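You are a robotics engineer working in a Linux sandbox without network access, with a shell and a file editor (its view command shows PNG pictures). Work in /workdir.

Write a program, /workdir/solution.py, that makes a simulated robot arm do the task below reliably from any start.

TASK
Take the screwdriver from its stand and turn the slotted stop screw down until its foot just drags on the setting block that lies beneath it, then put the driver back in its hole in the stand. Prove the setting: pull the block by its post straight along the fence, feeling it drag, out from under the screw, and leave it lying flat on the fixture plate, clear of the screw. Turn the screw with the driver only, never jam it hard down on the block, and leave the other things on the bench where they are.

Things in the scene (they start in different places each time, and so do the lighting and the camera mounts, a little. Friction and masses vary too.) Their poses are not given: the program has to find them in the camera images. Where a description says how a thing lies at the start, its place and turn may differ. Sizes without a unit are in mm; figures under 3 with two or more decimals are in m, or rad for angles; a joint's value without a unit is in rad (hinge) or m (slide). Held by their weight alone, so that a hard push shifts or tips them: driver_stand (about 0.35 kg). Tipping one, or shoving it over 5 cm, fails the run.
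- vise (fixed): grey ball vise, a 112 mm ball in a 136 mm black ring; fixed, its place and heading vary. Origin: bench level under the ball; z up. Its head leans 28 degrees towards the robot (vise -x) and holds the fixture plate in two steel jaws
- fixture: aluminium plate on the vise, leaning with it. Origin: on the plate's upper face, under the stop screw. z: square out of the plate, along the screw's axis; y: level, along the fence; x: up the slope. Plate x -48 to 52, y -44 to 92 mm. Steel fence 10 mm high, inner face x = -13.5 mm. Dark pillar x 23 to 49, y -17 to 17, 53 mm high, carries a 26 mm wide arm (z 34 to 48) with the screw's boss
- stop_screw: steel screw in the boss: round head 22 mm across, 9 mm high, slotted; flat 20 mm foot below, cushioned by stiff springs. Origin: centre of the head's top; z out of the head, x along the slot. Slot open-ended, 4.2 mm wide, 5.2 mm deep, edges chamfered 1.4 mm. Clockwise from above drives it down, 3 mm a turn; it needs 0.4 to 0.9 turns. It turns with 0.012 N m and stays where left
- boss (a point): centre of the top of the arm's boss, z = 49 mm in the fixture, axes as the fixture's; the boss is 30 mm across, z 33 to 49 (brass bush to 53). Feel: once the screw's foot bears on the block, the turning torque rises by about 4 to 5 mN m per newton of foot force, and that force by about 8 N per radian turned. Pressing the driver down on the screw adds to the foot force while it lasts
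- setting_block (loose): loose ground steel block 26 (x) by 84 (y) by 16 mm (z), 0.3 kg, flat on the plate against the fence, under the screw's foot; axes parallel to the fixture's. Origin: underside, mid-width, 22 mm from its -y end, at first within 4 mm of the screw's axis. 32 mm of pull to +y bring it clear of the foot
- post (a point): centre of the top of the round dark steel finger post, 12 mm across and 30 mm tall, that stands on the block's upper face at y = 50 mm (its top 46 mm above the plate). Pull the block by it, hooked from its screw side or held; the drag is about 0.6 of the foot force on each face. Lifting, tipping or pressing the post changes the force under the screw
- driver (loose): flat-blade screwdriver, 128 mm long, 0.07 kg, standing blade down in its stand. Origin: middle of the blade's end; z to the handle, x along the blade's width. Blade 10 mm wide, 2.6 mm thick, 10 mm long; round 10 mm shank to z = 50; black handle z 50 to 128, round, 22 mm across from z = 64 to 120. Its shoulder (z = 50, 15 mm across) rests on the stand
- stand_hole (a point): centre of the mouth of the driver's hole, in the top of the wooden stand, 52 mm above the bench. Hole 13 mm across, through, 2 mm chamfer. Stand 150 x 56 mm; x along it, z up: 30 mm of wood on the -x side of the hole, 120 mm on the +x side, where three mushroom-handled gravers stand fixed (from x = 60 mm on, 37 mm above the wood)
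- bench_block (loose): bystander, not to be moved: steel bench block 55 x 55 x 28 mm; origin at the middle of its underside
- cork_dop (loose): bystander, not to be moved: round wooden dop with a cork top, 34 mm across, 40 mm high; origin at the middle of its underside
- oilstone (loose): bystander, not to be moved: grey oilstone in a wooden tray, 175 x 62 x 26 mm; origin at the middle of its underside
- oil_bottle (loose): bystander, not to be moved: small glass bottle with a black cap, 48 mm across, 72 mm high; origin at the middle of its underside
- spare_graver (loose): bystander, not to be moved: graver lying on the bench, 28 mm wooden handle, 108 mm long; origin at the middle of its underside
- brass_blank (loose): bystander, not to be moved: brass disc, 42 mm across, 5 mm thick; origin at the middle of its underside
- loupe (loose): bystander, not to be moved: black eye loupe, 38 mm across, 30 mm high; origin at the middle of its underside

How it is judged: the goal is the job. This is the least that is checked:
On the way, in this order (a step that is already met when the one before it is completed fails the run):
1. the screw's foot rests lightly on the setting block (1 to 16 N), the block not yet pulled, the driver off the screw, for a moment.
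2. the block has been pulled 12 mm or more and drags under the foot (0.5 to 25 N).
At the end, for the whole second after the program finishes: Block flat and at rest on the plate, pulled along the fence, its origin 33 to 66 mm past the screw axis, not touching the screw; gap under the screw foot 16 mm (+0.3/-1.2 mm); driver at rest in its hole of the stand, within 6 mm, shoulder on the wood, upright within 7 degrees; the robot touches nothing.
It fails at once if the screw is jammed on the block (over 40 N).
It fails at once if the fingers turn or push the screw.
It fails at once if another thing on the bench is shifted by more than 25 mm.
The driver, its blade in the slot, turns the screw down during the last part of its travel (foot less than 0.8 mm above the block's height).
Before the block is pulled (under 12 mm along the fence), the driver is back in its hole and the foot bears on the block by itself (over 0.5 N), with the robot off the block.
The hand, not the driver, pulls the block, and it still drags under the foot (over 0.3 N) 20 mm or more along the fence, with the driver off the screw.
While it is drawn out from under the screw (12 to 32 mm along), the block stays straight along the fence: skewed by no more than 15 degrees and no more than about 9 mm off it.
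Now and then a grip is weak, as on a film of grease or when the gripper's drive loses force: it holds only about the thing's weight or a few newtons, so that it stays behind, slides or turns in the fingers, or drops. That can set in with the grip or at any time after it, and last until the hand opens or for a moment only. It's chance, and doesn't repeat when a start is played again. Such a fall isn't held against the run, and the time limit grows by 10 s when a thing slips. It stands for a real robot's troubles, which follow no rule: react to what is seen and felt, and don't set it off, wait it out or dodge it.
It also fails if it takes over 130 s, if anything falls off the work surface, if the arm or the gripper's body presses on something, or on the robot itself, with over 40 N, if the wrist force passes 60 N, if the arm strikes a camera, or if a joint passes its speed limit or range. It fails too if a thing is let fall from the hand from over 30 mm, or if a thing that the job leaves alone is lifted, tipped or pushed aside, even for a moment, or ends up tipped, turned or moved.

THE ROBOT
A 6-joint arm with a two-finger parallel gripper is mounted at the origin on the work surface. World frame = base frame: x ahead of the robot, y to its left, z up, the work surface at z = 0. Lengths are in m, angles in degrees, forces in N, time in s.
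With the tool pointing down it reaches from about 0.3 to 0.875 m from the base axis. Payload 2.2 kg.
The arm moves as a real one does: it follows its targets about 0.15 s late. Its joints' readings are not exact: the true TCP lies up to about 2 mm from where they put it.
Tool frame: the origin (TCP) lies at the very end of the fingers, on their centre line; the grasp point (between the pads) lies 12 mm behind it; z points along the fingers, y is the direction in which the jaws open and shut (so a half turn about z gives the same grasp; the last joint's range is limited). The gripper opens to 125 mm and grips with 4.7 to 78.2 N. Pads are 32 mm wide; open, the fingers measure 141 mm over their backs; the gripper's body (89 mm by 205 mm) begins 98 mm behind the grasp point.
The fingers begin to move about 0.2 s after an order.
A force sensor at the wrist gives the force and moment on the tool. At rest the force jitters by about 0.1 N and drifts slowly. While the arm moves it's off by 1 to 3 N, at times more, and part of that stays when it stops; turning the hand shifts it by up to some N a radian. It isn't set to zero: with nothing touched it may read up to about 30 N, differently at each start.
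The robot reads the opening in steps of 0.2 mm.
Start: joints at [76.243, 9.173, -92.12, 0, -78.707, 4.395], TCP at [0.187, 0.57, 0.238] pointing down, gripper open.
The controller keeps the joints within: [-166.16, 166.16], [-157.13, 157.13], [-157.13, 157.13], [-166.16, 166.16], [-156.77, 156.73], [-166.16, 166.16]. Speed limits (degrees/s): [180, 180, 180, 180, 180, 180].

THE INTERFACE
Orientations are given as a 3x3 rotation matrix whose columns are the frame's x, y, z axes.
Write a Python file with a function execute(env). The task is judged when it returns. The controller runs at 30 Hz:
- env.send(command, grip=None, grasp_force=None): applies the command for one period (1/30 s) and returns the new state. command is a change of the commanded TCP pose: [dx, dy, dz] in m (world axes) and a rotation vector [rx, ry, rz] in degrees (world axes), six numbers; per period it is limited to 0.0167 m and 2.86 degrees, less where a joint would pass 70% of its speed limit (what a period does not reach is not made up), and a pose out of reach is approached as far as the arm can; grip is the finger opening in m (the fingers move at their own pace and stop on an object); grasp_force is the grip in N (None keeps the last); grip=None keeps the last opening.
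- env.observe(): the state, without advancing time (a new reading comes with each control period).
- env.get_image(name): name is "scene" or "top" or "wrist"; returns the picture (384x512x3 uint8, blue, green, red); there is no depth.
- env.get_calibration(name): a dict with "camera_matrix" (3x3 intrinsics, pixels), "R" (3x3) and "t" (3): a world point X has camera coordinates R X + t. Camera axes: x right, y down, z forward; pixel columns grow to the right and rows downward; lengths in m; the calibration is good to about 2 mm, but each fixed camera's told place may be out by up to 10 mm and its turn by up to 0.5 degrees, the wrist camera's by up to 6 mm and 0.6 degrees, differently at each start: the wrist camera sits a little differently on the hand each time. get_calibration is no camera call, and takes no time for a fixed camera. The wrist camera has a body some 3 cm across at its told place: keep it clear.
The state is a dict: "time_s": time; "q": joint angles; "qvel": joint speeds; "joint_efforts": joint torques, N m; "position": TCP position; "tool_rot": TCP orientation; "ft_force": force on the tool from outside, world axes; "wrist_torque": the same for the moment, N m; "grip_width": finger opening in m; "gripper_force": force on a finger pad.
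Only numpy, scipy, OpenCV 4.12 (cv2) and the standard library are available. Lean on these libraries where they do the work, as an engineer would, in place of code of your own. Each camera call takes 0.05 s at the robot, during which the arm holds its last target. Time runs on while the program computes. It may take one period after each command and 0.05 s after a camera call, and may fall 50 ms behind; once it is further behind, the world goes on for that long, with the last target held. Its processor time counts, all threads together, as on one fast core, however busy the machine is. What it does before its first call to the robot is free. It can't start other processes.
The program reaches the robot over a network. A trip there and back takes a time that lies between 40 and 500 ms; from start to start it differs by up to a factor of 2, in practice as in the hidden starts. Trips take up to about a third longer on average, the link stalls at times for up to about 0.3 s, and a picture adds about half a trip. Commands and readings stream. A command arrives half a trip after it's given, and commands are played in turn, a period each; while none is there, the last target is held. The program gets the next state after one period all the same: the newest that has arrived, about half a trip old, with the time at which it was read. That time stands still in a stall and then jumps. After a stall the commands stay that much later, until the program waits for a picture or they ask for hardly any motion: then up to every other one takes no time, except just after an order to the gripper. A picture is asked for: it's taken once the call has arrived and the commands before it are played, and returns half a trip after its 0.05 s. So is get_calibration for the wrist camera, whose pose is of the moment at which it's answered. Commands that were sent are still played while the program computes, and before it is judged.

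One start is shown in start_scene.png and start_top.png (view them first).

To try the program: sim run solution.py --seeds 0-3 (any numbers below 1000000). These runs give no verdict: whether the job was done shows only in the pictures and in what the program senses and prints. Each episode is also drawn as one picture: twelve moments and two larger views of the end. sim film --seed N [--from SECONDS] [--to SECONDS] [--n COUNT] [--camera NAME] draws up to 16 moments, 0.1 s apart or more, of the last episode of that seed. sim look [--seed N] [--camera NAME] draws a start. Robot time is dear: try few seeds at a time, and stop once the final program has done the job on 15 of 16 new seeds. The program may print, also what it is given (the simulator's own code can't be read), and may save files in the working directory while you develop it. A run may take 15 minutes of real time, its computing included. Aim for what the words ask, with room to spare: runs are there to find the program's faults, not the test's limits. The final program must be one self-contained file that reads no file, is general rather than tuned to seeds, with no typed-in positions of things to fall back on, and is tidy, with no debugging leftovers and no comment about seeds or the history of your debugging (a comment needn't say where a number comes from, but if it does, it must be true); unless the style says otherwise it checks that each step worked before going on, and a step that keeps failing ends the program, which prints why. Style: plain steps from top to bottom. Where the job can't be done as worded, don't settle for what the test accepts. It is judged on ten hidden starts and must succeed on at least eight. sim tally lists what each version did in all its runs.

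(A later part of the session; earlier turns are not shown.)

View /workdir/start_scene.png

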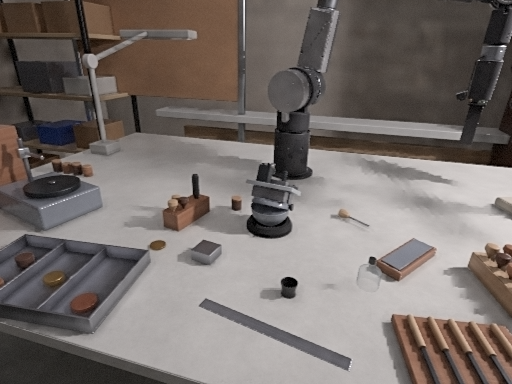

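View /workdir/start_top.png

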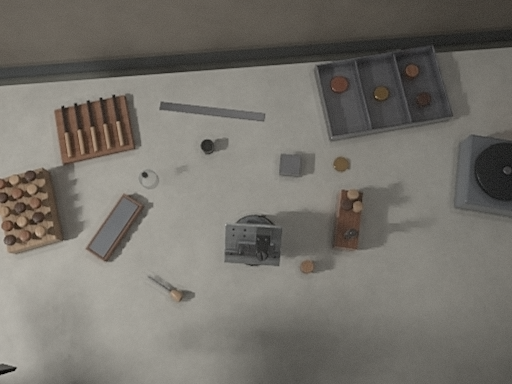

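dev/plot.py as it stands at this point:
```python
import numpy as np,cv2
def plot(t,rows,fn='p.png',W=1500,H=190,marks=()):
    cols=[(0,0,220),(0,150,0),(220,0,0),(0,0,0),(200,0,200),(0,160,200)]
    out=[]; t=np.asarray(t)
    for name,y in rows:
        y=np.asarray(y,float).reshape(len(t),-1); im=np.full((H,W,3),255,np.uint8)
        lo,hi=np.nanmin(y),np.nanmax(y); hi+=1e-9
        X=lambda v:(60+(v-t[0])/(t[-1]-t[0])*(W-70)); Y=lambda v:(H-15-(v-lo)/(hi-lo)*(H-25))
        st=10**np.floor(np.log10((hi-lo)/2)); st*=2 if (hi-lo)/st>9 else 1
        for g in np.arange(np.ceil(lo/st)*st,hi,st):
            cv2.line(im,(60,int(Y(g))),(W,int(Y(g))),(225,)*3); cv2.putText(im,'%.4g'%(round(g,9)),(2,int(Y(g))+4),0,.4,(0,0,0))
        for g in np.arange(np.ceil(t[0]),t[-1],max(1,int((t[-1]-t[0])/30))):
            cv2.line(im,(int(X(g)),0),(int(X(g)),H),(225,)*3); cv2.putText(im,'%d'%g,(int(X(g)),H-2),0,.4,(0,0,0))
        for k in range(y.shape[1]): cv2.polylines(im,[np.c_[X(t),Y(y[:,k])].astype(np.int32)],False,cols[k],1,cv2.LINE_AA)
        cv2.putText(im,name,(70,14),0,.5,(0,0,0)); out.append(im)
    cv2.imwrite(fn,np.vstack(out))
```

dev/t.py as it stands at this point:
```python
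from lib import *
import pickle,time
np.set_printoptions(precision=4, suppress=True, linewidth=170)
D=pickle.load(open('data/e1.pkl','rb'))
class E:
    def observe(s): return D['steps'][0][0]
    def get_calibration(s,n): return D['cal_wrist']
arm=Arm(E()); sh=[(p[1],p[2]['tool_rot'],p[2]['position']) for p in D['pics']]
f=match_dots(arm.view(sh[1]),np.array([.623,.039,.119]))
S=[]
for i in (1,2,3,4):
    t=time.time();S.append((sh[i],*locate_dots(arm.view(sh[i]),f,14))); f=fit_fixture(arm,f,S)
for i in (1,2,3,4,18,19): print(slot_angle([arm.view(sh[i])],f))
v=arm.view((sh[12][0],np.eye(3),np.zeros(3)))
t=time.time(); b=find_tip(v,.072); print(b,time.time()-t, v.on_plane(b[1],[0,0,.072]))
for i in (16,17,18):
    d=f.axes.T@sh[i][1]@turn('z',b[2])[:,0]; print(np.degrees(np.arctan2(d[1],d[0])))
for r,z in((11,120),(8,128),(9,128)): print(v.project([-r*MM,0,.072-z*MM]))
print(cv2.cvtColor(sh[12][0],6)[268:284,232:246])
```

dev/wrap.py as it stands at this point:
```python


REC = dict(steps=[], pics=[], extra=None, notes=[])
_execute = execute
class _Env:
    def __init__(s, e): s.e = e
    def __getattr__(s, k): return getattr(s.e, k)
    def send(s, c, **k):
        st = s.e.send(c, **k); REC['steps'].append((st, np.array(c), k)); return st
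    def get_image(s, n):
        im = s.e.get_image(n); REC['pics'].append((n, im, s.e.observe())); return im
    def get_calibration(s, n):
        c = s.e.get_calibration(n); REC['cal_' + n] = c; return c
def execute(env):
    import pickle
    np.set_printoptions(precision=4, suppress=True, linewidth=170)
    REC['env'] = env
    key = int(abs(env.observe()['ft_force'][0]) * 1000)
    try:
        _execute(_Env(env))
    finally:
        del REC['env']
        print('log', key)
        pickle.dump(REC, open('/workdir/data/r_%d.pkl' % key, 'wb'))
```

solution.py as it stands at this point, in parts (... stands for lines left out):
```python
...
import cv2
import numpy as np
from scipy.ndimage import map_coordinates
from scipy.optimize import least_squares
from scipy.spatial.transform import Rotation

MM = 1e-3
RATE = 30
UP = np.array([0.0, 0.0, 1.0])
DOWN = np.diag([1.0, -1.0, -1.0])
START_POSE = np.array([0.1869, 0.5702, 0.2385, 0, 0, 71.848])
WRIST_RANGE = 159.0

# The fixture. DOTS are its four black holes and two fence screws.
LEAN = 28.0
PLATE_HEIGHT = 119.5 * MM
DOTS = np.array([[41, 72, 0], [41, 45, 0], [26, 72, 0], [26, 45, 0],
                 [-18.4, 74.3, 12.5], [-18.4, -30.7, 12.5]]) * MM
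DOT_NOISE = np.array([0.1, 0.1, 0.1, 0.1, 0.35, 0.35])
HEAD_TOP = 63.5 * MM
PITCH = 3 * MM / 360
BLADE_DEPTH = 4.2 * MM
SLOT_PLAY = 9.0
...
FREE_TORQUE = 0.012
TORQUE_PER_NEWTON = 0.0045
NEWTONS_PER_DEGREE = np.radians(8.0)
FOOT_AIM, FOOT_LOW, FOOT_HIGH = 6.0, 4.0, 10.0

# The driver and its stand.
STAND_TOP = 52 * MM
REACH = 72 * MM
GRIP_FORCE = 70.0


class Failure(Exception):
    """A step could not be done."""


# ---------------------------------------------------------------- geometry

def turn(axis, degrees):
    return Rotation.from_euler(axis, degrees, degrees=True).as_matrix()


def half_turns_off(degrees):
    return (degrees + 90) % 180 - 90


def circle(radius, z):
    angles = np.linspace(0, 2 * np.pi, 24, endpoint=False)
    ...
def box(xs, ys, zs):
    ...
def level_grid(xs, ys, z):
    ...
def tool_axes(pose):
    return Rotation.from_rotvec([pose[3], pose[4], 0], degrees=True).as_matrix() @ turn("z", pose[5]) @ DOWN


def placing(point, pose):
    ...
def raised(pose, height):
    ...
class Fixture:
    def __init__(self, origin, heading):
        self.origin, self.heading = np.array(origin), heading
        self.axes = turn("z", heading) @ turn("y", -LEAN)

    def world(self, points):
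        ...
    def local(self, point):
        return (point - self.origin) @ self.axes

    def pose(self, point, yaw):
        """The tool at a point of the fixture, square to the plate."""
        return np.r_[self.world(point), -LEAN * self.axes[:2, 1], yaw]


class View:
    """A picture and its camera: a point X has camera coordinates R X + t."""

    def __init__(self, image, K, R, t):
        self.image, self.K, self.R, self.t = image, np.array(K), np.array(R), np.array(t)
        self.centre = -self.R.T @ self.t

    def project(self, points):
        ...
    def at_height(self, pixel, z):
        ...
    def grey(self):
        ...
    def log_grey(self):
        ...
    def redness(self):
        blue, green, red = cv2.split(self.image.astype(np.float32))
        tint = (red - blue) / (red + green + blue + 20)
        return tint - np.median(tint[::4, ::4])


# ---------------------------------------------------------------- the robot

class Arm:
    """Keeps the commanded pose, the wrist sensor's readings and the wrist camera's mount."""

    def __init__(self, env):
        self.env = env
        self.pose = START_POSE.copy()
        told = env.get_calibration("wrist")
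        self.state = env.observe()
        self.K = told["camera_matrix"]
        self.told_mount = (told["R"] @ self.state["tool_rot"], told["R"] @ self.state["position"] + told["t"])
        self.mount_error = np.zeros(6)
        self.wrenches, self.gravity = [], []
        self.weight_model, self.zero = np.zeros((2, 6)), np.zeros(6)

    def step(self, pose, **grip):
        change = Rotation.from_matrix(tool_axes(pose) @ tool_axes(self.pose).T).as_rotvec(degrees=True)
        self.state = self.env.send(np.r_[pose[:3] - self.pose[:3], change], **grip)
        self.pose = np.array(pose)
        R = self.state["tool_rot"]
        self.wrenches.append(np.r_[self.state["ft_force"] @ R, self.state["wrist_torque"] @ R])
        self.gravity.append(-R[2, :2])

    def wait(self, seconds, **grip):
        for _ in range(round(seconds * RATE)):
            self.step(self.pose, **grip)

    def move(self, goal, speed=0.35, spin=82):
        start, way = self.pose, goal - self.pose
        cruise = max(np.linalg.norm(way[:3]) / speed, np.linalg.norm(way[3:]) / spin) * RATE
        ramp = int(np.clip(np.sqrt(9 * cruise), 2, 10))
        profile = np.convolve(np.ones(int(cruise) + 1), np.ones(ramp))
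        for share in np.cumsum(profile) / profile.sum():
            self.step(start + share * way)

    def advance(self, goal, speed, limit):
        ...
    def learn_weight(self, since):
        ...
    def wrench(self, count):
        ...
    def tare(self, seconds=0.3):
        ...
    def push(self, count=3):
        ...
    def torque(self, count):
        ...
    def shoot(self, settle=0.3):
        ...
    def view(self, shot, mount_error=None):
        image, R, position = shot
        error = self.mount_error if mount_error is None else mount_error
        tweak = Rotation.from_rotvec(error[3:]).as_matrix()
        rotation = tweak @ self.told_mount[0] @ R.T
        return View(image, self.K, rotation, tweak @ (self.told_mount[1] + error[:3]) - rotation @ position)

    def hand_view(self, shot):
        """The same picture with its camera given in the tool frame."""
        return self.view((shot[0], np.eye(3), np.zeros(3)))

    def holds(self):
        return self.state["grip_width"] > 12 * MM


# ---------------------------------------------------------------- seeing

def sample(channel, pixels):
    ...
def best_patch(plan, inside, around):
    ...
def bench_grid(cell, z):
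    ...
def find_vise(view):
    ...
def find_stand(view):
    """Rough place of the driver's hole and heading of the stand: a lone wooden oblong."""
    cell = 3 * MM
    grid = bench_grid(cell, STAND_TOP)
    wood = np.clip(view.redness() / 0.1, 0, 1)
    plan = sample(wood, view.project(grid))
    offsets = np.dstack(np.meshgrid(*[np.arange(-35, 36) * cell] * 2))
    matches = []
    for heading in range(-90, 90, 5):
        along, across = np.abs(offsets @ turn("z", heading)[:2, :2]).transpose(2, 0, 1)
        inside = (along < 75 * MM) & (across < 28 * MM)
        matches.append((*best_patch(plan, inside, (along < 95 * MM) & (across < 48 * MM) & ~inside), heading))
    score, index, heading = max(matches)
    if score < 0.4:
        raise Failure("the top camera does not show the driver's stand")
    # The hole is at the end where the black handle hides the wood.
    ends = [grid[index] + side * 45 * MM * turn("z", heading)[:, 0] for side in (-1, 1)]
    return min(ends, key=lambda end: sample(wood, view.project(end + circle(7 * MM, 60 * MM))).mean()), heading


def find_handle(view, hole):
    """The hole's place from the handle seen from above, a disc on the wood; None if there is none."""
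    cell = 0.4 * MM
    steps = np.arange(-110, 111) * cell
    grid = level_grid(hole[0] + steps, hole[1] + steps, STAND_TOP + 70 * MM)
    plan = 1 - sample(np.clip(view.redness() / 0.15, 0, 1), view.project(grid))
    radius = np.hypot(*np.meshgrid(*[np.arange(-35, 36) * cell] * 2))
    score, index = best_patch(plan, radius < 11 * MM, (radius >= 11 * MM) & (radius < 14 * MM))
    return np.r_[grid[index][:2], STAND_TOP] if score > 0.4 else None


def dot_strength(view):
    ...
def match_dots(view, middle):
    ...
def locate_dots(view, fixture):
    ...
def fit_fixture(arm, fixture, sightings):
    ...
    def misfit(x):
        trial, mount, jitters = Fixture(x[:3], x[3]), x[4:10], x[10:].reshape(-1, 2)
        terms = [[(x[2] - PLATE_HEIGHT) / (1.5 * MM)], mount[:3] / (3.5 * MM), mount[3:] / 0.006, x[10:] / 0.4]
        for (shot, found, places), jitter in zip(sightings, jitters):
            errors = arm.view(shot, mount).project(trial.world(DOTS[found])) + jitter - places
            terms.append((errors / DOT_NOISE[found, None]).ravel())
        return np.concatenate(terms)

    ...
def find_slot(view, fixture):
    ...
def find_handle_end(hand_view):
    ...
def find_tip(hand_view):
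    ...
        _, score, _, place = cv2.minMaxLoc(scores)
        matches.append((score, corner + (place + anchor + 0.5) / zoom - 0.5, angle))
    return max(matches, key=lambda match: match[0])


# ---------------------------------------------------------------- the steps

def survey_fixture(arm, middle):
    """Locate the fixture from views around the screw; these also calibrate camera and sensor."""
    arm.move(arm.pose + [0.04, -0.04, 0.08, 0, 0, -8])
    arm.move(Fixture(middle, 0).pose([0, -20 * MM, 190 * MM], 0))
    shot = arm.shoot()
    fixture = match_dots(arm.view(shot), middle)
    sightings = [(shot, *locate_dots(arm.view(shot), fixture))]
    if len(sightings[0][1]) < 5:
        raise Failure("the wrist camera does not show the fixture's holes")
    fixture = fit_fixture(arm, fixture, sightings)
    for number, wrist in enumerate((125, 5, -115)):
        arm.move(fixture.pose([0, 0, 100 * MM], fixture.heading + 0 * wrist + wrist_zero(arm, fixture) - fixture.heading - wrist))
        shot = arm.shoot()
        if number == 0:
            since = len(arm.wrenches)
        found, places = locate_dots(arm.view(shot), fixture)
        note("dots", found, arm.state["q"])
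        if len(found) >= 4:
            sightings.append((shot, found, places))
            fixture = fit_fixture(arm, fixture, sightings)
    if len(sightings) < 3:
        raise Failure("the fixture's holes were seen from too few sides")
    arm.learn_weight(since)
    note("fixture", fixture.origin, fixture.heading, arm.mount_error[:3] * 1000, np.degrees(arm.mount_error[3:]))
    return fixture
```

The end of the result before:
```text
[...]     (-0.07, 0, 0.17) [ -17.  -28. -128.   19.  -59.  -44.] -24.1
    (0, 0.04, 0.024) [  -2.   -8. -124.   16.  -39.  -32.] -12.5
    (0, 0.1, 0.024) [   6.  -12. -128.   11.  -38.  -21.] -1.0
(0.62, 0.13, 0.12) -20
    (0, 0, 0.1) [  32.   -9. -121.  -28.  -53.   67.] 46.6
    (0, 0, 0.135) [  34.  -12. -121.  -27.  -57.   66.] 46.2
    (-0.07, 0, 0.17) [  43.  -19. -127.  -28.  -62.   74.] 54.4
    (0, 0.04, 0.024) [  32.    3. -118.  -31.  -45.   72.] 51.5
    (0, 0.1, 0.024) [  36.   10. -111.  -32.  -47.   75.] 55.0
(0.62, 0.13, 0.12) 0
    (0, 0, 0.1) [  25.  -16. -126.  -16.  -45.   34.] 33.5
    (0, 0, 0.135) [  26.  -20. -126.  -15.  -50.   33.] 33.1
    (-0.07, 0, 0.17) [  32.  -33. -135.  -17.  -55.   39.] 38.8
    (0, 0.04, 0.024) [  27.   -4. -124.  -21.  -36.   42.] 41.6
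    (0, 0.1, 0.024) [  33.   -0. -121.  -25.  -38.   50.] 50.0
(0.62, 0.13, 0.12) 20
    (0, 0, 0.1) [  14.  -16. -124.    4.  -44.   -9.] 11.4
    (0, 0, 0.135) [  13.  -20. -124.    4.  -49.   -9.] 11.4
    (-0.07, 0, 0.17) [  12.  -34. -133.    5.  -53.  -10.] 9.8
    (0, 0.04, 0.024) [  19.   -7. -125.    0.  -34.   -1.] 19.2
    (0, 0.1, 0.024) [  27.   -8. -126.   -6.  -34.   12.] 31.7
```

```bash
cd /workdir; python3 - <<'E'
s=open('solution.py').read()
s=s[:s.index('def survey_fixture')]
s=s.replace('''    def holds(self):''','''    def yaw_for_wrist(self, angle):
        """The yaw at which the last joint stands at this angle, for the place where the arm rests."""
        return self.pose[5] + self.state["q"][5] - angle

    def holds(self):''')
s=s.replace('''class View:''','''class Stand:
    def __init__(self, hole, heading):
        self.hole, self.heading = hole, heading

    def pose(self, height):
        """The tool upright, at a height above the mouth of the hole."""
        return np.r_[self.hole + UP * height, 0, 0, self.heading]


class Grip:
    """How the driver sits in the hand, in the tool frame."""

    def __init__(self, end_row):
        self.end_row = end_row  # where the wrist camera showed the handle's end when it was gripped
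        self.tip = np.array([0, 0, REACH])
        self.blade = 0.0
        self.pitch = 0.0


class View:''')
s=s.replace('''    return min(ends, key=lambda end: sample(wood, view.project(end + circle(7 * MM, 60 * MM))).mean()), heading
''','''    hole = min(ends, key=lambda end: sample(wood, view.project(end + circle(7 * MM, 60 * MM))).mean())
    return Stand(hole, heading)
''')
s=s.replace('''# ---------------------------------------------------------------- geometry''','''class Mishap(Exception):
    """The driver slipped or missed: it has to go back to the stand and be gripped anew."""


# ---------------------------------------------------------------- geometry''')
s+='''def survey_fixture(arm, middle):
    """Locate the fixture from views around the screw; these also calibrate camera and sensor."""
    arm.move(Fixture(middle, 0).pose([0, -20 * MM, 190 * MM], 60))
    shot = arm.shoot()
    fixture = match_dots(arm.view(shot), middle)
    sightings = [(shot, *locate_dots(arm.view(shot), fixture))]
    if len(sightings[0][1]) < 5:
        raise Failure("the wrist camera does not show the fixture's holes")
    fixture = fit_fixture(arm, fixture, sightings)
    stops = []
    for wrist in (-115, 0, 115):
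        arm.move(fixture.pose([0, 0, 100 * MM], arm.yaw_for_wrist(wrist)))
        shot = arm.shoot()
        stops.append(len(arm.wrenches))
        found, places = locate_dots(arm.view(shot), fixture)
        note("dots", found, arm.state["q"])
        if len(found) >= 4:
            sightings.append((shot, found, places))
    if len(sightings) < 3:
        raise Failure("the fixture's holes were seen from too few sides")
    fixture = fit_fixture(arm, fixture, sightings)
    fixture.yaw_range = arm.yaw_for_wrist(WRIST_RANGE), arm.yaw_for_wrist(-WRIST_RANGE)
    arm.learn_weight(stops[0])
    note("fixture", fixture.origin, fixture.heading, arm.mount_error[:3] * 1000, np.degrees(arm.mount_error[3:]))
    arm.move(raised(arm.pose, 30 * MM))
    return fixture


def look_at_handle(arm, stand):
    """Find the driver standing in its hole, with the wrist camera right above it."""
    camera = arm.hand_view(arm.shot).centre * [1, 1, 0]
    for _ in range(4):
        arm.move(placing(camera, stand.pose(140 * MM)))
        hole = find_handle(arm.view(arm.shoot()), stand.hole)
        note("handle", hole)
        if hole is None:
            return False
        shift, stand.hole = np.linalg.norm(hole - stand.hole), hole
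        if shift < 5 * MM:
            return True
    return False


def take_driver(arm, stand):
    """Grip the handle low down and lift the driver out of the stand."""
    if not look_at_handle(arm, stand):
        raise Failure("the driver is not in its stand")
    arm.step(arm.pose, grip=50 * MM)
    seated = REACH - 50 * MM
    arm.move(stand.pose(seated + 75 * MM))
    arm.move(stand.pose(seated), speed=0.2)
    arm.wait(0.15)
    arm.wait(0.45, grip=0, grasp_force=GRIP_FORCE)
    grip = Grip(find_handle_end(arm.hand_view(arm.shoot())))
    note("gripped", grip.end_row, arm.state["grip_width"], arm.state["gripper_force"])
    arm.move(stand.pose(seated + 60 * MM), speed=0.12)
    arm.move(stand.pose(seated + 150 * MM))
    return grip


def inspect(arm, fixture, grip):
    """From just before the fixture, measure the driver in the hand; return the slot's direction."""
    for aside in (0, 35 * MM, -35 * MM):
        arm.move(fixture.pose([-70 * MM, aside, 170 * MM], fixture.heading), speed=0.28)
        shot = arm.shoot()
        if not arm.holds():
            raise Failure("the driver fell")
        hand = arm.hand_view(shot)
        score, pixel, blade = find_tip(hand)
        row = find_handle_end(hand)
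        note("tip", score, pixel, blade, row - grip.end_row, hand.at_height(pixel, grip.tip[2]) * 1000)
        if score > 0.95:
            break
    else:
        raise Failure("the driver's tip cannot be seen")
    grip.tip, grip.blade = hand.at_height(pixel, grip.tip[2]), blade
    if abs(row - grip.end_row) > 2.5:
        raise Mishap("the driver moved in the fingers")
    return find_slot(arm.view(shot), fixture)


def blade_pose(fixture, grip, slot, across, height, yaw):
    """The blade's end at a height above the plate, and off the screw's axis across the slot."""
    return placing(grip.tip, fixture.pose(turn("z", slot) @ [0, across, height], yaw))


def tip_height(fixture, grip, tcp):
    return fixture.local(tcp)[2] - grip.tip[2]


def enter_slot(arm, fixture, grip, slot, head):
    """Put the blade in the slot with the wrist wound well back; return the height of the screw's head."""
    aligned = slot + fixture.heading + grip.blade
    yaw = fixture.yaw_range[1] - (fixture.yaw_range[1] - aligned) % 180

    def at(across, height):
        return blade_pose(fixture, grip, slot, across, height, yaw)

    if head is None:
        arm.move(at(6.5 * MM, HEAD_TOP + 20 * MM), speed=0.2)
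        arm.move(at(6.5 * MM, HEAD_TOP + 5 * MM), speed=0.1)
        arm.tare()
        touch = arm.advance(at(6.5 * MM, HEAD_TOP - 6 * MM), 4 * MM, 1.0)
        if touch is None:
            raise Mishap("the blade did not meet the screw's head")
        head = tip_height(fixture, grip, touch) + 0.3 * MM
        note("head", head * 1000)
        arm.move(at(6.5 * MM, head + 2 * MM), speed=0.05)
    else:
        arm.move(at(0, head + 15 * MM), speed=0.2)
    for across in (0, 2 * MM, -2 * MM):
        arm.move(at(across, head + 2 * MM), speed=0.1)
        arm.tare(0.5)
        if arm.advance(at(across, head - BLADE_DEPTH), 4 * MM, 4.5) is None and arm.push() < 2.5:
            note("in", across, arm.wrench(5), fixture.local(arm.state["position"]) * 1000, arm.state["q"][5])
            return head, across
        note("blocked", arm.wrench(3), tip_height(fixture, grip, arm.state["position"]) * 1000)
        arm.move(at(across, head + 2 * MM), speed=0.05)
    raise Mishap("the blade did not enter the slot")


def turn_by(arm, fixture, grip, degrees, speed, stop_torque=np.inf):
    """Turn clockwise, following the thread; stop early at the wrist's limit or at stop_torque."""
    goal = np.clip(arm.pose[5] - degrees, *fixture.yaw_range)
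    tip = fixture.local(arm.pose[:3] + tool_axes(arm.pose) @ grip.tip)
    while abs(goal - arm.pose[5]) > 1e-6:
        change = np.clip(goal - arm.pose[5], -speed / RATE, speed / RATE)
        tip[2] += PITCH * change
        arm.step(placing(grip.tip, fixture.pose(tip, arm.pose[5] + change)))
        if np.abs(arm.wrench(3)[:3]).max() > 12:
            raise Mishap("the blade is caught")
        if arm.torque(8) > stop_torque:
            return


def feel_foot(arm, fixture, grip):
    """The foot's force, from the torque that holds the screw less the reading with the blade slack."""
    arm.wait(0.9)
    loaded = arm.torque(18)
    turn_by(arm, fixture, grip, -6, 40)
    arm.wait(1.1)
    slack = arm.torque(18)
    arm.zero[5] -= slack
    note("feel", loaded, slack, arm.wrench(10))
    return (loaded - slack - FREE_TORQUE) / TORQUE_PER_NEWTON


def drive(arm, fixture, grip):
    """Turn until the foot bears lightly (True) or the wrist has no more travel (False)."""
    stop = FREE_TORQUE + 3.2 * TORQUE_PER_NEWTON
    turn_by(arm, fixture, grip, 360, 42, stop)
    for _ in range(6):
        at_limit = arm.pose[5] < fixture.yaw_range[0] + 3
        if at_limit and arm.torque(15) < FREE_TORQUE + 1.0 * TORQUE_PER_NEWTON:
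            arm.wait(0.45)
            if arm.torque(15) < FREE_TORQUE + 2.0 * TORQUE_PER_NEWTON:
                turn_by(arm, fixture, grip, -6, 60)
                return False
        force = feel_foot(arm, fixture, grip)
        note("foot", force, arm.state["q"][5])
        if FOOT_LOW <= force <= FOOT_HIGH:
            return True
        if force > FOOT_HIGH:
            turn_by(arm, fixture, grip, -2 * SLOT_PLAY - (force - 2) / NEWTONS_PER_DEGREE, 42)
            turn_by(arm, fixture, grip, 360, 25, stop)
        elif at_limit:
            return False
        elif force > 1.5:
            turn_by(arm, fixture, grip, 6 + (FOOT_AIM - force) / NEWTONS_PER_DEGREE, 30)
        else:
            turn_by(arm, fixture, grip, 360, 42, stop)
    raise Mishap("the turning torque does not settle")


def withdraw(arm, fixture):
    arm.move(arm.pose + np.r_[fixture.axes[:, 2] * 18 * MM, 0, 0, 0], speed=0.06)


def set_screw(arm, fixture, grip):
    """Turn the screw down in strokes, lifting the blade out to wind the wrist back between them."""
    slot, head = inspect(arm, fixture, grip), None
    for _ in range(4):
        head, _ = enter_slot(arm, fixture, grip, slot, head)
        start = arm.pose[5]
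        done = drive(arm, fixture, grip)
        turned = start - arm.pose[5]
        withdraw(arm, fixture)
        expected, slot = slot - turned, inspect(arm, fixture, grip)
        note("stroke", turned, half_turns_off(slot - expected), done)
        if done:
            return
        if abs(half_turns_off(slot - expected)) > 25:
            raise Mishap("the screw did not follow the hand")
        head -= PITCH * turned
    raise Failure("the screw's foot does not come to bear")


def return_driver(arm, stand, grip):
    """Lower the driver into its hole until its shoulder bears, and let go."""
    def at(height):
        return placing(grip.tip, stand.pose(height))

    arm.move(at(90 * MM))
    arm.move(at(4 * MM), speed=0.2)
    arm.tare(0.2)
    if arm.advance(at(-4 * MM), 8 * MM, 4.0) is not None:
        raise Failure("the driver missed its hole")
    arm.move(at(-44 * MM), speed=0.06)
    arm.tare(0.2)
    touch = arm.advance(at(-56 * MM), 5 * MM, 1.5)
    note("seat", None if touch is None else (touch[2] - grip.tip[2] - STAND_TOP) * 1000, arm.wrench(3))
    if touch is None:
        raise Failure("the driver's shoulder did not meet the stand")
    arm.move(np.r_[arm.pose[:2], touch[2] + 0.5 * MM, arm.pose[3:]], speed=0.05)
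    arm.wait(0.6, grip=50 * MM)
    arm.move(raised(arm.pose, 90 * MM), speed=0.25)
    if not look_at_handle(arm, stand):
        raise Failure("the driver did not stay in its stand")


def pull_block(arm, fixture):
    """Hook the post with the finger on its screw side and draw the block along the fence."""
    opening = 28 * MM

    def at(post, height):
        """The hooking pad against the post when this is at y = post."""
        return fixture.pose([0, post - 6 * MM + opening / 2, height], fixture.heading)

    arm.step(arm.pose, grip=opening)
    arm.move(raised(arm.pose, 50 * MM))
    arm.move(at(42 * MM, 130 * MM))
    arm.move(at(42 * MM, 52 * MM), speed=0.2)
    arm.tare(0.2)
    if arm.advance(at(42 * MM, 40 * MM), 10 * MM, 4.0) is not None:
        raise Failure("a finger came down on the post")
    arm.move(at(42 * MM, 25 * MM), speed=0.05)
    arm.tare()
    arm.shoot(0)
    for y in np.arange(42 * MM, 99 * MM, 12 * MM / RATE):
        arm.step(at(y, 25 * MM))
    arm.wait(0.5)
    arm.move(at(92 * MM, 25 * MM), speed=0.05)
    arm.move(at(92 * MM, 110 * MM), speed=0.15)
    arm.shoot()


def do_job(env):
    arm = Arm(env)
    told = env.get_calibration("top")
    top = View(env.get_image("top"), told["camera_matrix"], told["R"], told["t"])
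    middle, stand = find_vise(top), find_stand(top)
    fixture = survey_fixture(arm, middle)
    for _ in range(3):
        grip = take_driver(arm, stand)
        try:
            set_screw(arm, fixture, grip)
            break
        except Mishap as reason:
            print(f"Gripping the driver anew: {reason}.")
            withdraw(arm, fixture)
        finally:
            return_driver(arm, stand, grip)
    pull_block(arm, fixture)


def execute(env):
    cv2.setNumThreads(1)
    try:
        do_job(env)
    except Failure as reason:
        print(f"Stopped: {reason}.")
'''
s=s.replace('camera = arm.hand_view(arm.shot).centre * [1, 1, 0]','camera = arm.hand_view([None]).centre * [1, 1, 0]')
open('solution.py','w').write(s)
w=open('dev/wrap.py').read()
w=w.replace("_execute = execute",'''_execute = execute
def note(*a):
    t = REC['env'].observe()['time_s']; REC['notes'].append((t, a))
    print('%.1f' % t, *[round(float(x), 4) if isinstance(x, (float, np.floating)) else x for x in a])
_learn = Arm.learn_weight
def _lw(self, since):
    _learn(self, since); REC['model'] = self.weight_model; REC['mount'] = self.mount_error
Arm.learn_weight = _lw''')
open('dev/wrap.py','w').write(w)
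E
cat > go.sh <<'E'
cat solution.py dev/wrap.py $2 > dev/run.py; sim run dev/run.py --seeds $1
E
sh go.sh 0-1
```

```text
seed 0: ran (87.68 s, 0.54 s of it while the program computed)
  peaks (forces smoothed over 0.04 s; joint_speed as a share of its limit): {'wrist_N': 56.0, 'joint_speed': 0.7}
  printed:
    6.1 dots [0, 1, 2, 3, 4, 5] [  17.1132  -19.7684 -129.593   -20.2232  -47.9822  -99.9693]
    8.4 dots [0, 1, 2, 3, 4, 5] [  17.1402  -19.7684 -129.6217  -20.2426  -47.9827   -0.0208]
    11.0 dots [0, 1, 2, 3, 4, 5] [  17.1395  -19.7826 -129.6222  -20.2427  -47.9835  115.0065]
    11.0 fixture [0.6036 0.0127 0.1199] -16.3019 [ 2.5543  4.0016 -0.7772] [-0.2123 -0.4916 -0.1906]
    13.2 handle [ 0.4584 -0.2661  0.052 ]
    14.1 handle [ 0.4588 -0.2657  0.052 ]
    16.8 gripped 274.9436 0.0211 69.8881
    20.4 tip 0.928 [241.25 206.75] 56 0.0 [-1.1748  0.0778 72.    ]
    21.6 tip 0.9476 [241.5833 206.4167] 68 0.0 [-0.8382  0.4058 72.    ]
    22.9 tip 0.9786 [241.5833 206.0833] 84 0.0 [-0.5012  0.4073 72.    ]
    23.0 slot -13.6262 0.9909
    Gripping the driver anew: the blade did not meet the screw's head.
    36.7 seat -49.0977 [-0.3772 -0.045  -1.5874  0.0181 -0.0901  0.0068]
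    39.4 handle [ 0.4628 -0.2585  0.052 ]
    40.3 handle [ 0.4632 -0.2589  0.052 ]
    41.2 handle [ 0.4632 -0.2589  0.052 ]
    43.9 gripped 273.9436 0.0211 69.8862
    47.5 tip 0.935 [240.9167 208.0833] 64 0.0 [-2.5247 -0.2554 72.    ]
    48.7 tip 0.9657 [242.0833 207.4167] 96 0.0 [-1.8509  0.8911 72.    ]
    48.7 slot -13.6187 0.9772
    Gripping the driver anew: the blade did not meet the screw's head.
    62.7 seat -48.9874 [-0.7428 -0.0346 -2.2047  0.0156 -0.1372 -0.0041]
    65.4 handle [ 0.468  -0.2517  0.052 ]
    66.3 handle [ 0.4688 -0.2505  0.052 ]
    67.3 handle [ 0.4684 -0.2521  0.052 ]
    69.9 gripped 275.9436 0.0219 5.3328
    73.5 tip 0.8189 [241.0833 206.0833] 0 -12.9 [-0.5004 -0.0821 72.    ]
    74.7 tip 0.8416 [241.5833 202.25  ] 28 -12.9 [ 3.3623  0.4247 72.    ]
    76.0 tip 0.9443 [242.0833 201.4167] 124 -12.9 [ 4.1985  0.9161 72.    ]
    82.2 seat -34.7621 [-0.7075  0.0065 -2.2098  0.0038 -0.2343  0.0005]
    85.2 handle [ 0.4724 -0.2449  0.052 ]
    86.1 handle [ 0.4732 -0.2457  0.052 ]
    Stopped: the driver's tip cannot be seen.
    log 3779
seed 1: ran (37.61 s, 0.38 s of it while the program computed)
  peaks (forces smoothed over 0.04 s; joint_speed as a share of its limit): {'wrist_N': 15.7, 'joint_speed': 0.7}
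  printed:
    6.2 dots [0, 1, 2, 3, 4, 5] [  24.2535  -35.0204 -137.9085   -5.2614  -49.5093 -134.9518]
    9.1 dots [0, 1, 2, 3, 4, 5] [  24.2375  -35.0197 -137.9101   -5.2302  -49.498    -0.025 ]
    11.8 dots [0, 1, 2, 3, 4, 5] [  24.234   -35.036  -137.9079   -5.2172  -49.4986  115.012 ]
    11.8 fixture [0.5209 0.1474 0.12  ] 15.8132 [-3.5662  3.535   1.8331] [-0.2241 -0.224   0.0337]
    14.3 handle [ 0.438  -0.2808  0.052 ]
    15.3 handle [ 0.4392 -0.2816  0.052 ]
    18.1 gripped 281.0284 0.0211 69.88
    22.1 tip 0.7611 [235.25   212.5833] 60 0.0 [-7.7146 -1.1006 72.    ]
    23.3 tip 0.7938 [228.5833 175.5833] 84 0.0 [29.3593 -7.3095 72.    ]
    24.7 tip 0.6847 [239.5833 175.5833] 128 0.0 [29.3909  3.3186 72.    ]
    32.4 seat -49.4304 [-0.3171 -0.1437 -1.7774  0.0849 -0.0424 -0.0001]
    35.1 handle [ 0.4364 -0.272   0.052 ]
    36.1 handle [ 0.4376 -0.272   0.052 ]
    Stopped: the driver's tip cannot be seen.
    log 1101
seed 0 drawn, picture: /workdir/pics/film_7_0.png
seed 1 drawn, picture: /workdir/pics/film_7_1.png
2 run
```

```bash
cd /workdir; cat > dev/t.py <<'E'
import sys; sys.path.insert(0,'.')
from solution import *
import pickle
from plot import plot
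out=[]
for key in (3779,1101):
    D=pickle.load(open('data/r_%d.pkl'%key,'rb'))
    S=[s[0] for s in D['steps']]; g=lambda k:np.array([s[k] for s in S]); t=g('time_s')
    if key==3779:
        C=np.cumsum([s[1][:3] for s in D['steps']],0)+START_POSE[:3]
        plot(t,[('qv',g('qvel')),('q',g('q')),('e',np.clip(g('position')-C,-.02,.02)),('f',g('ft_force')),('gw',np.clip(g('grip_width'),0.018,.024)),('gf',g('gripper_force'))])
    for p in D['pics']:
        if p[0]=='wrist' and p[2]['grip_width']<.03 and p[2]['position'][2]>.15: out.append(cv2.resize(p[1][100:300,170:320],None,fx=2,fy=2,interpolation=cv2.INTER_CUBIC))
out+=[out[0]*0]*(12-len(out))
cv2.imwrite('m.png',np.vstack([np.hstack(out[:6]),np.hstack(out[6:12])]))
E
python3 dev/t.py
```

View /workdir/m.png

View /workdir/p.png

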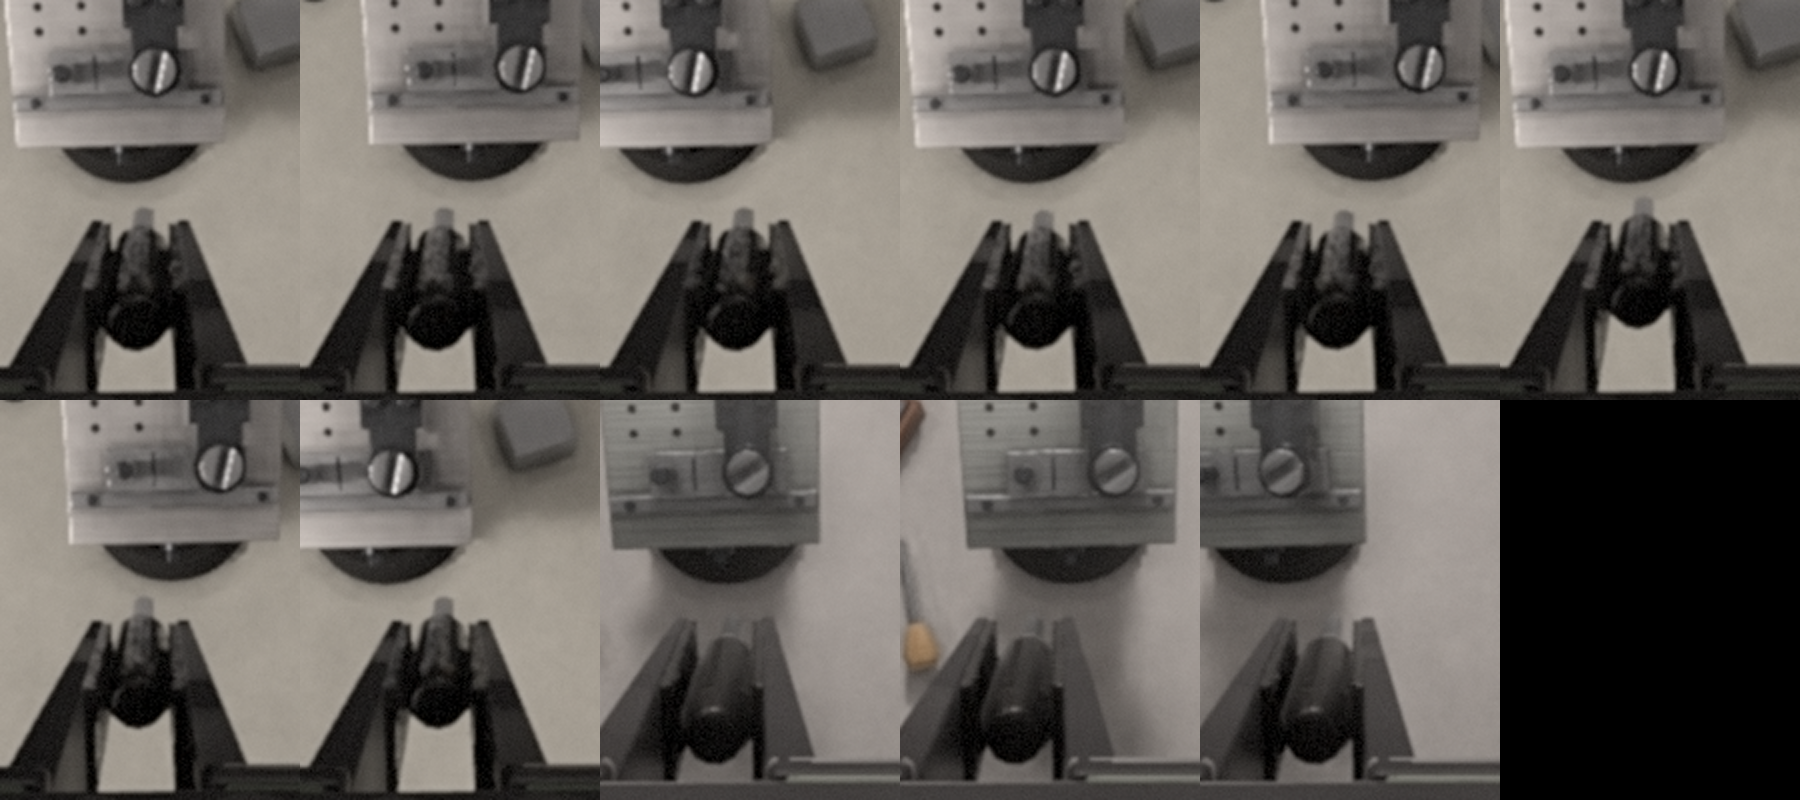

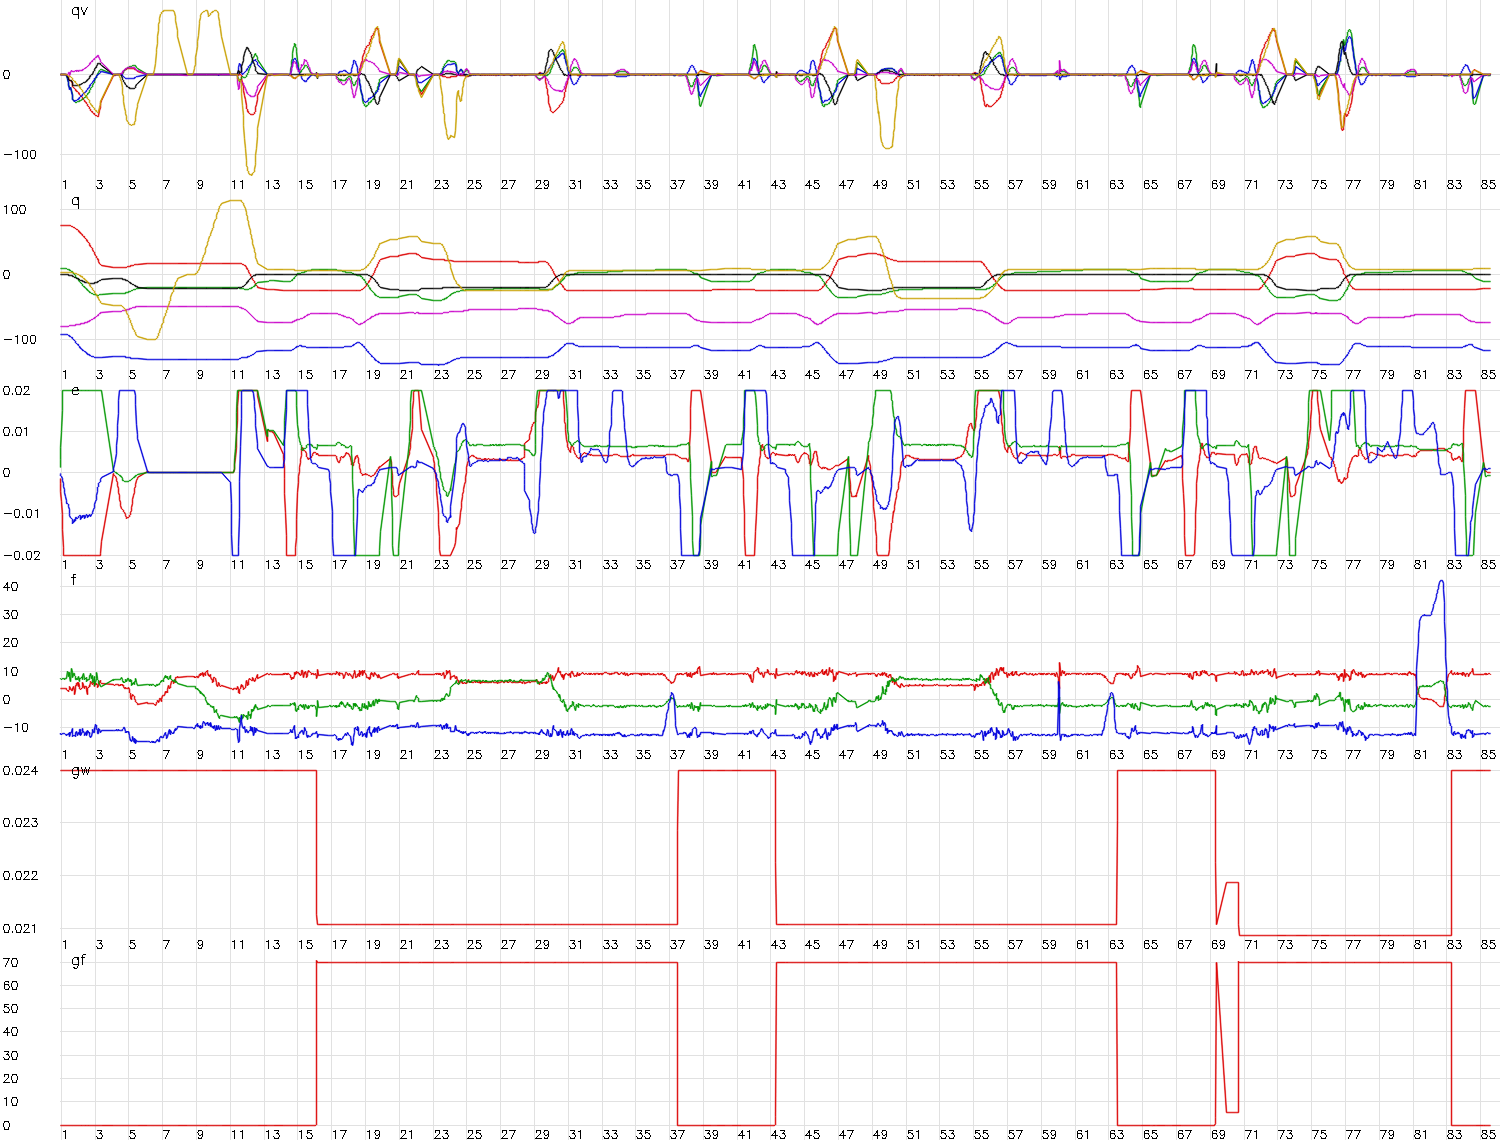

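```bash
cd /workdir; python3 - <<'E'
s=open('solution.py').read()
def rep(a,b):
    global s
    assert s.count(a)==1,(s.count(a),a); s=s.replace(a,b)
def between(a,b,new):
    global s
    i=s.index(a); j=s.index(b,i); s=s[:i]+new+s[j:]
rep('''START_POSE = np.array([0.1869, 0.5702, 0.2385, 0, 0, 71.848])
WRIST_RANGE = 159.0
''','''
# The arm: each joint's axis and the offset that follows it.
START_JOINTS = np.array([76.243, 9.173, -92.12, 0, -78.707, 4.395])
JOINT_AXES = np.array([[0, 0, 1], [0, 1, 0], [0, -1, 0], [0, 0, 1], [0, -1, 0], [0, 0, 1]], float)
LINKS = np.array([[0, 0, 339.6], [0, 0, 404.1], [0, 15.9, 0], [0, 0, 544.4], [0, -61.8, 0], [0, 0, 393.4]]) * MM
JOINT_SPEED, TURN_SPEED, WRIST_RANGE = 110.0, 80.0, 160.0
''')
rep("GRIP_FORCE = 70.0","GRIP_FORCE = 75.0")
between("def turn(axis","def half_turns_off",'''def rotation(vector):
    return cv2.Rodrigues(np.radians(vector, dtype=float))[0]


def rotation_between(start, end):
    return Rotation.from_matrix(end @ start.T).as_rotvec(degrees=True)


def about_z(degrees):
    return rotation([0, 0, degrees])


''')
s=s.replace('turn("y", -LEAN)','rotation([0, -LEAN, 0])').replace('turn("z", ','about_z(')
rep("Rotation.from_rotvec([pose[3], pose[4], 0], degrees=True).as_matrix()","rotation([pose[3], pose[4], 0])")
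rep("Rotation.from_rotvec(error[3:]).as_matrix()","rotation(error[3:])")
rep('''        rotation = tweak @ self.told_mount[0] @ R.T
        return View(image, self.K, rotation, tweak @ (self.told_mount[1] + error[:3]) - rotation @ position)''','''        camera = tweak @ self.told_mount[0] @ R.T
        return View(image, self.K, camera, tweak @ (self.told_mount[1] + error[:3]) - camera @ position)''')
rep("mount[3:] / 0.006","mount[3:] / 0.35")
rep("np.degrees(arm.mount_error[3:])","arm.mount_error[3:]")
rep('''class Arm:''','''def kinematics(joints):
    """TCP position, tool axes and the Jacobian (m and degrees per degree)."""
    R, position, origins, axes = np.eye(3), np.zeros(3), [], []
    for axis, link, angle in zip(JOINT_AXES, LINKS, joints):
        origins.append(position)
        axes.append(R @ axis)
        R = R @ rotation(axis * angle)
        position = position + R @ link
    return position, R * [-1, -1, 1], np.c_[np.radians(np.cross(axes, position - origins)), axes].T


def follow(joints, pose):
    """The joints for a pose close to the one they have now."""
    position, R, jacobian = kinematics(joints)
    return joints + np.linalg.solve(jacobian, np.r_[pose[:3] - position, rotation_between(R, tool_axes(pose))])


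class Arm:''')
rep('''        self.pose = START_POSE.copy()
''','''        self.joints = START_JOINTS
        self.pose = np.r_[kinematics(START_JOINTS)[0], 0, 0, START_JOINTS[0] - START_JOINTS[5]]
''')
rep('''        change = Rotation.from_matrix(tool_axes(pose) @ tool_axes(self.pose).T).as_rotvec(degrees=True)
''','''        change = rotation_between(tool_axes(self.pose), tool_axes(pose))
''')
rep("        self.pose = np.array(pose)\n","        self.pose, self.joints = np.array(pose), follow(self.joints, pose)\n")
between("    def move(self","        ramp =",'''    def move(self, goal, speed=0.4):
        """Move straight to goal, slowly enough that the controller drops no part of a command."""
        start, way = self.pose, goal - self.pose
        poses = np.linspace(start, goal, 11)
        seconds, joints = np.linalg.norm(way[:3]) / speed, self.joints
        for before, after in zip(poses, poses[1:]):
            previous, joints = joints, follow(follow(joints, after), after)
            swing = np.linalg.norm(rotation_between(tool_axes(before), tool_axes(after)))
            seconds = max(seconds, 10 * swing / TURN_SPEED, 10 * np.abs(joints - previous).max() / JOINT_SPEED)
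        cruise = seconds * RATE
''')
rep('''for the place where the arm rests."""
        return self.pose[5] + self.state["q"][5] - angle''','''with the arm where it is."""
        return self.pose[5] + self.joints[5] - angle''')
rep('''def find_handle(view''','''def find_plain_spots(view, vise, stand):
    """Evenly lit, empty patches of bench to view the driver against, the handiest first."""
    cell = 5 * MM
    grid = bench_grid(cell, 0)
    plan = sample(cv2.GaussianBlur(view.log_grey(), (0, 0), 1.5), view.project(grid))
    spread = cv2.morphologyEx(plan, cv2.MORPH_GRADIENT, cv2.getStructuringElement(cv2.MORPH_ELLIPSE, (23, 23)))

    def distance(point):
        return np.linalg.norm((grid - point)[..., :2], axis=2)

    cost = spread + 0.5 * distance(0.4 * (vise + stand.hole))
    cost[(distance(0) < 0.34) | (distance(0) > 0.65) | (distance(vise) < 0.17) | (grid[..., 0] > vise[0])] = np.inf
    spots = []
    for _ in range(3):
        spots.append(grid[np.unravel_index(cost.argmin(), cost.shape)])
        cost[distance(spots[-1]) < 70 * MM] = np.inf
    return spots


def find_handle(view''')
between("def take_driver","def blade_pose",'''def take_driver(arm, stand):
    """Grip the handle low down and lift the driver out of the stand."""
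    if not look_at_handle(arm, stand):
        raise Failure("the driver is not in its stand")
    arm.step(arm.pose, grip=50 * MM)
    seated = REACH - 50 * MM
    arm.move(stand.pose(seated + 75 * MM))
    arm.move(stand.pose(seated), speed=0.2)
    arm.wait(0.15)
    arm.wait(0.45, grip=0, grasp_force=GRIP_FORCE)
    grip = Grip(find_handle_end(arm.hand_view(arm.shoot())))
    note("gripped", grip.end_row, arm.state["grip_width"], arm.state["gripper_force"])
    arm.move(stand.pose(seated + 60 * MM), speed=0.15)
    arm.move(stand.pose(seated + 130 * MM))
    return grip


def measure_grip(arm, grip, spots, yaw):
    """Find the tip's place and the blade's angle in the hand."""
    sightings = []
    for spot in spots:
        arm.move(np.r_[spot[:2], 205 * MM, 0, 0, yaw])
        hand = arm.hand_view(arm.shoot(0.1))
        if not arm.holds():
            raise Failure("the driver fell")
        sightings.append((*find_tip(hand), find_handle_end(hand)))
        note("tip", spot, *sightings[-1], hand.at_height(sightings[-1][1], REACH) * 1000)
        if sightings[-1][0] > 0.96:
            break
    score, pixel, grip.blade, row = max(sightings, key=lambda sighting: sighting[0])
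    if score < 0.85:
        raise Failure("the driver's tip cannot be seen")
    grip.tip = hand.at_height(pixel, REACH)
    if abs(row - grip.end_row) > 2.5:
        raise Failure("the driver moved in the fingers")


def inspect(arm, fixture, grip):
    """From just before the fixture, check the grip and return the slot's direction."""
    arm.move(fixture.pose([-50 * MM, 0, 165 * MM], fixture.heading))
    shot = arm.shoot(0.2)
    if not arm.holds():
        raise Failure("the driver fell")
    row = find_handle_end(arm.hand_view(shot))
    note("row", row - grip.end_row)
    if abs(row - grip.end_row) > 2.5:
        raise Failure("the driver moved in the fingers")
    return find_slot(arm.view(shot), fixture)


''')
rep('''    arm.move(at(-44 * MM), speed=0.06)
    arm.tare(0.2)
    touch = arm.advance(at(-56 * MM), 5 * MM, 1.5)''','''    arm.step(arm.pose, grasp_force=25)
    arm.move(at(-46 * MM), speed=0.06)
    arm.tare(0.2)
    touch = arm.advance(at(-56 * MM), 4 * MM, 1.5)''')
between("    for _ in range(3):\n        grip = take_driver","    pull_block(arm, fixture)\n",'''    spots = find_plain_spots(top, middle, stand)
    grip = take_driver(arm, stand)
    measure_grip(arm, grip, spots, stand.heading)
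    set_screw(arm, fixture, grip)
    return_driver(arm, stand, grip)
''')
rep("    except Failure as reason:","    except (Failure, Mishap) as reason:")
open('solution.py','w').write(s)
E
cat > dev/t.py <<'E'
import sys,time; sys.path.insert(0,'.')
from solution import *
import pickle
print(kinematics(START_JOINTS)[:2], tool_axes([0,0,0,0,0,71.848]))
c=pickle.load(open('data/p0_1_3779.pkl','rb'))['top'][1]
out=[]
for i in range(5,45,2):
    im=cv2.imread('pics/look_%d.png'%i); v=View(im.copy(),c['camera_matrix'],c['R'],c['t'])
    t=time.time();m=find_vise(v); st=find_stand(v); sp=find_plain_spots(v,m,st); t=time.time()-t
    for k,p in enumerate(sp): cv2.circle(im,v.project(p).round().astype(int),20,[(0,0,255),(0,255,0),(255,0,0)][k])
    out.append(im[130:380,150:430])
print(t)
cv2.imwrite('m.png',np.vstack([np.hstack(out[i*5:i*5+5]) for i in range(4)]))
E
python3 dev/t.py
```

View /workdir/m.png

```text
(array([0.1868569 , 0.57020159, 0.23852431]), array([[ 3.11538962e-01,  9.50233379e-01,  6.34686625e-18],
       [ 9.50233379e-01, -3.11538962e-01, -1.64579225e-17],
       [ 6.18280470e-18, -4.75198151e-19, -1.00000000e+00]])) [[ 0.31153896  0.95023338  0.        ]
 [ 0.95023338 -0.31153896  0.        ]
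 [ 0.          0.         -1.        ]]
0.21002745628356934
```

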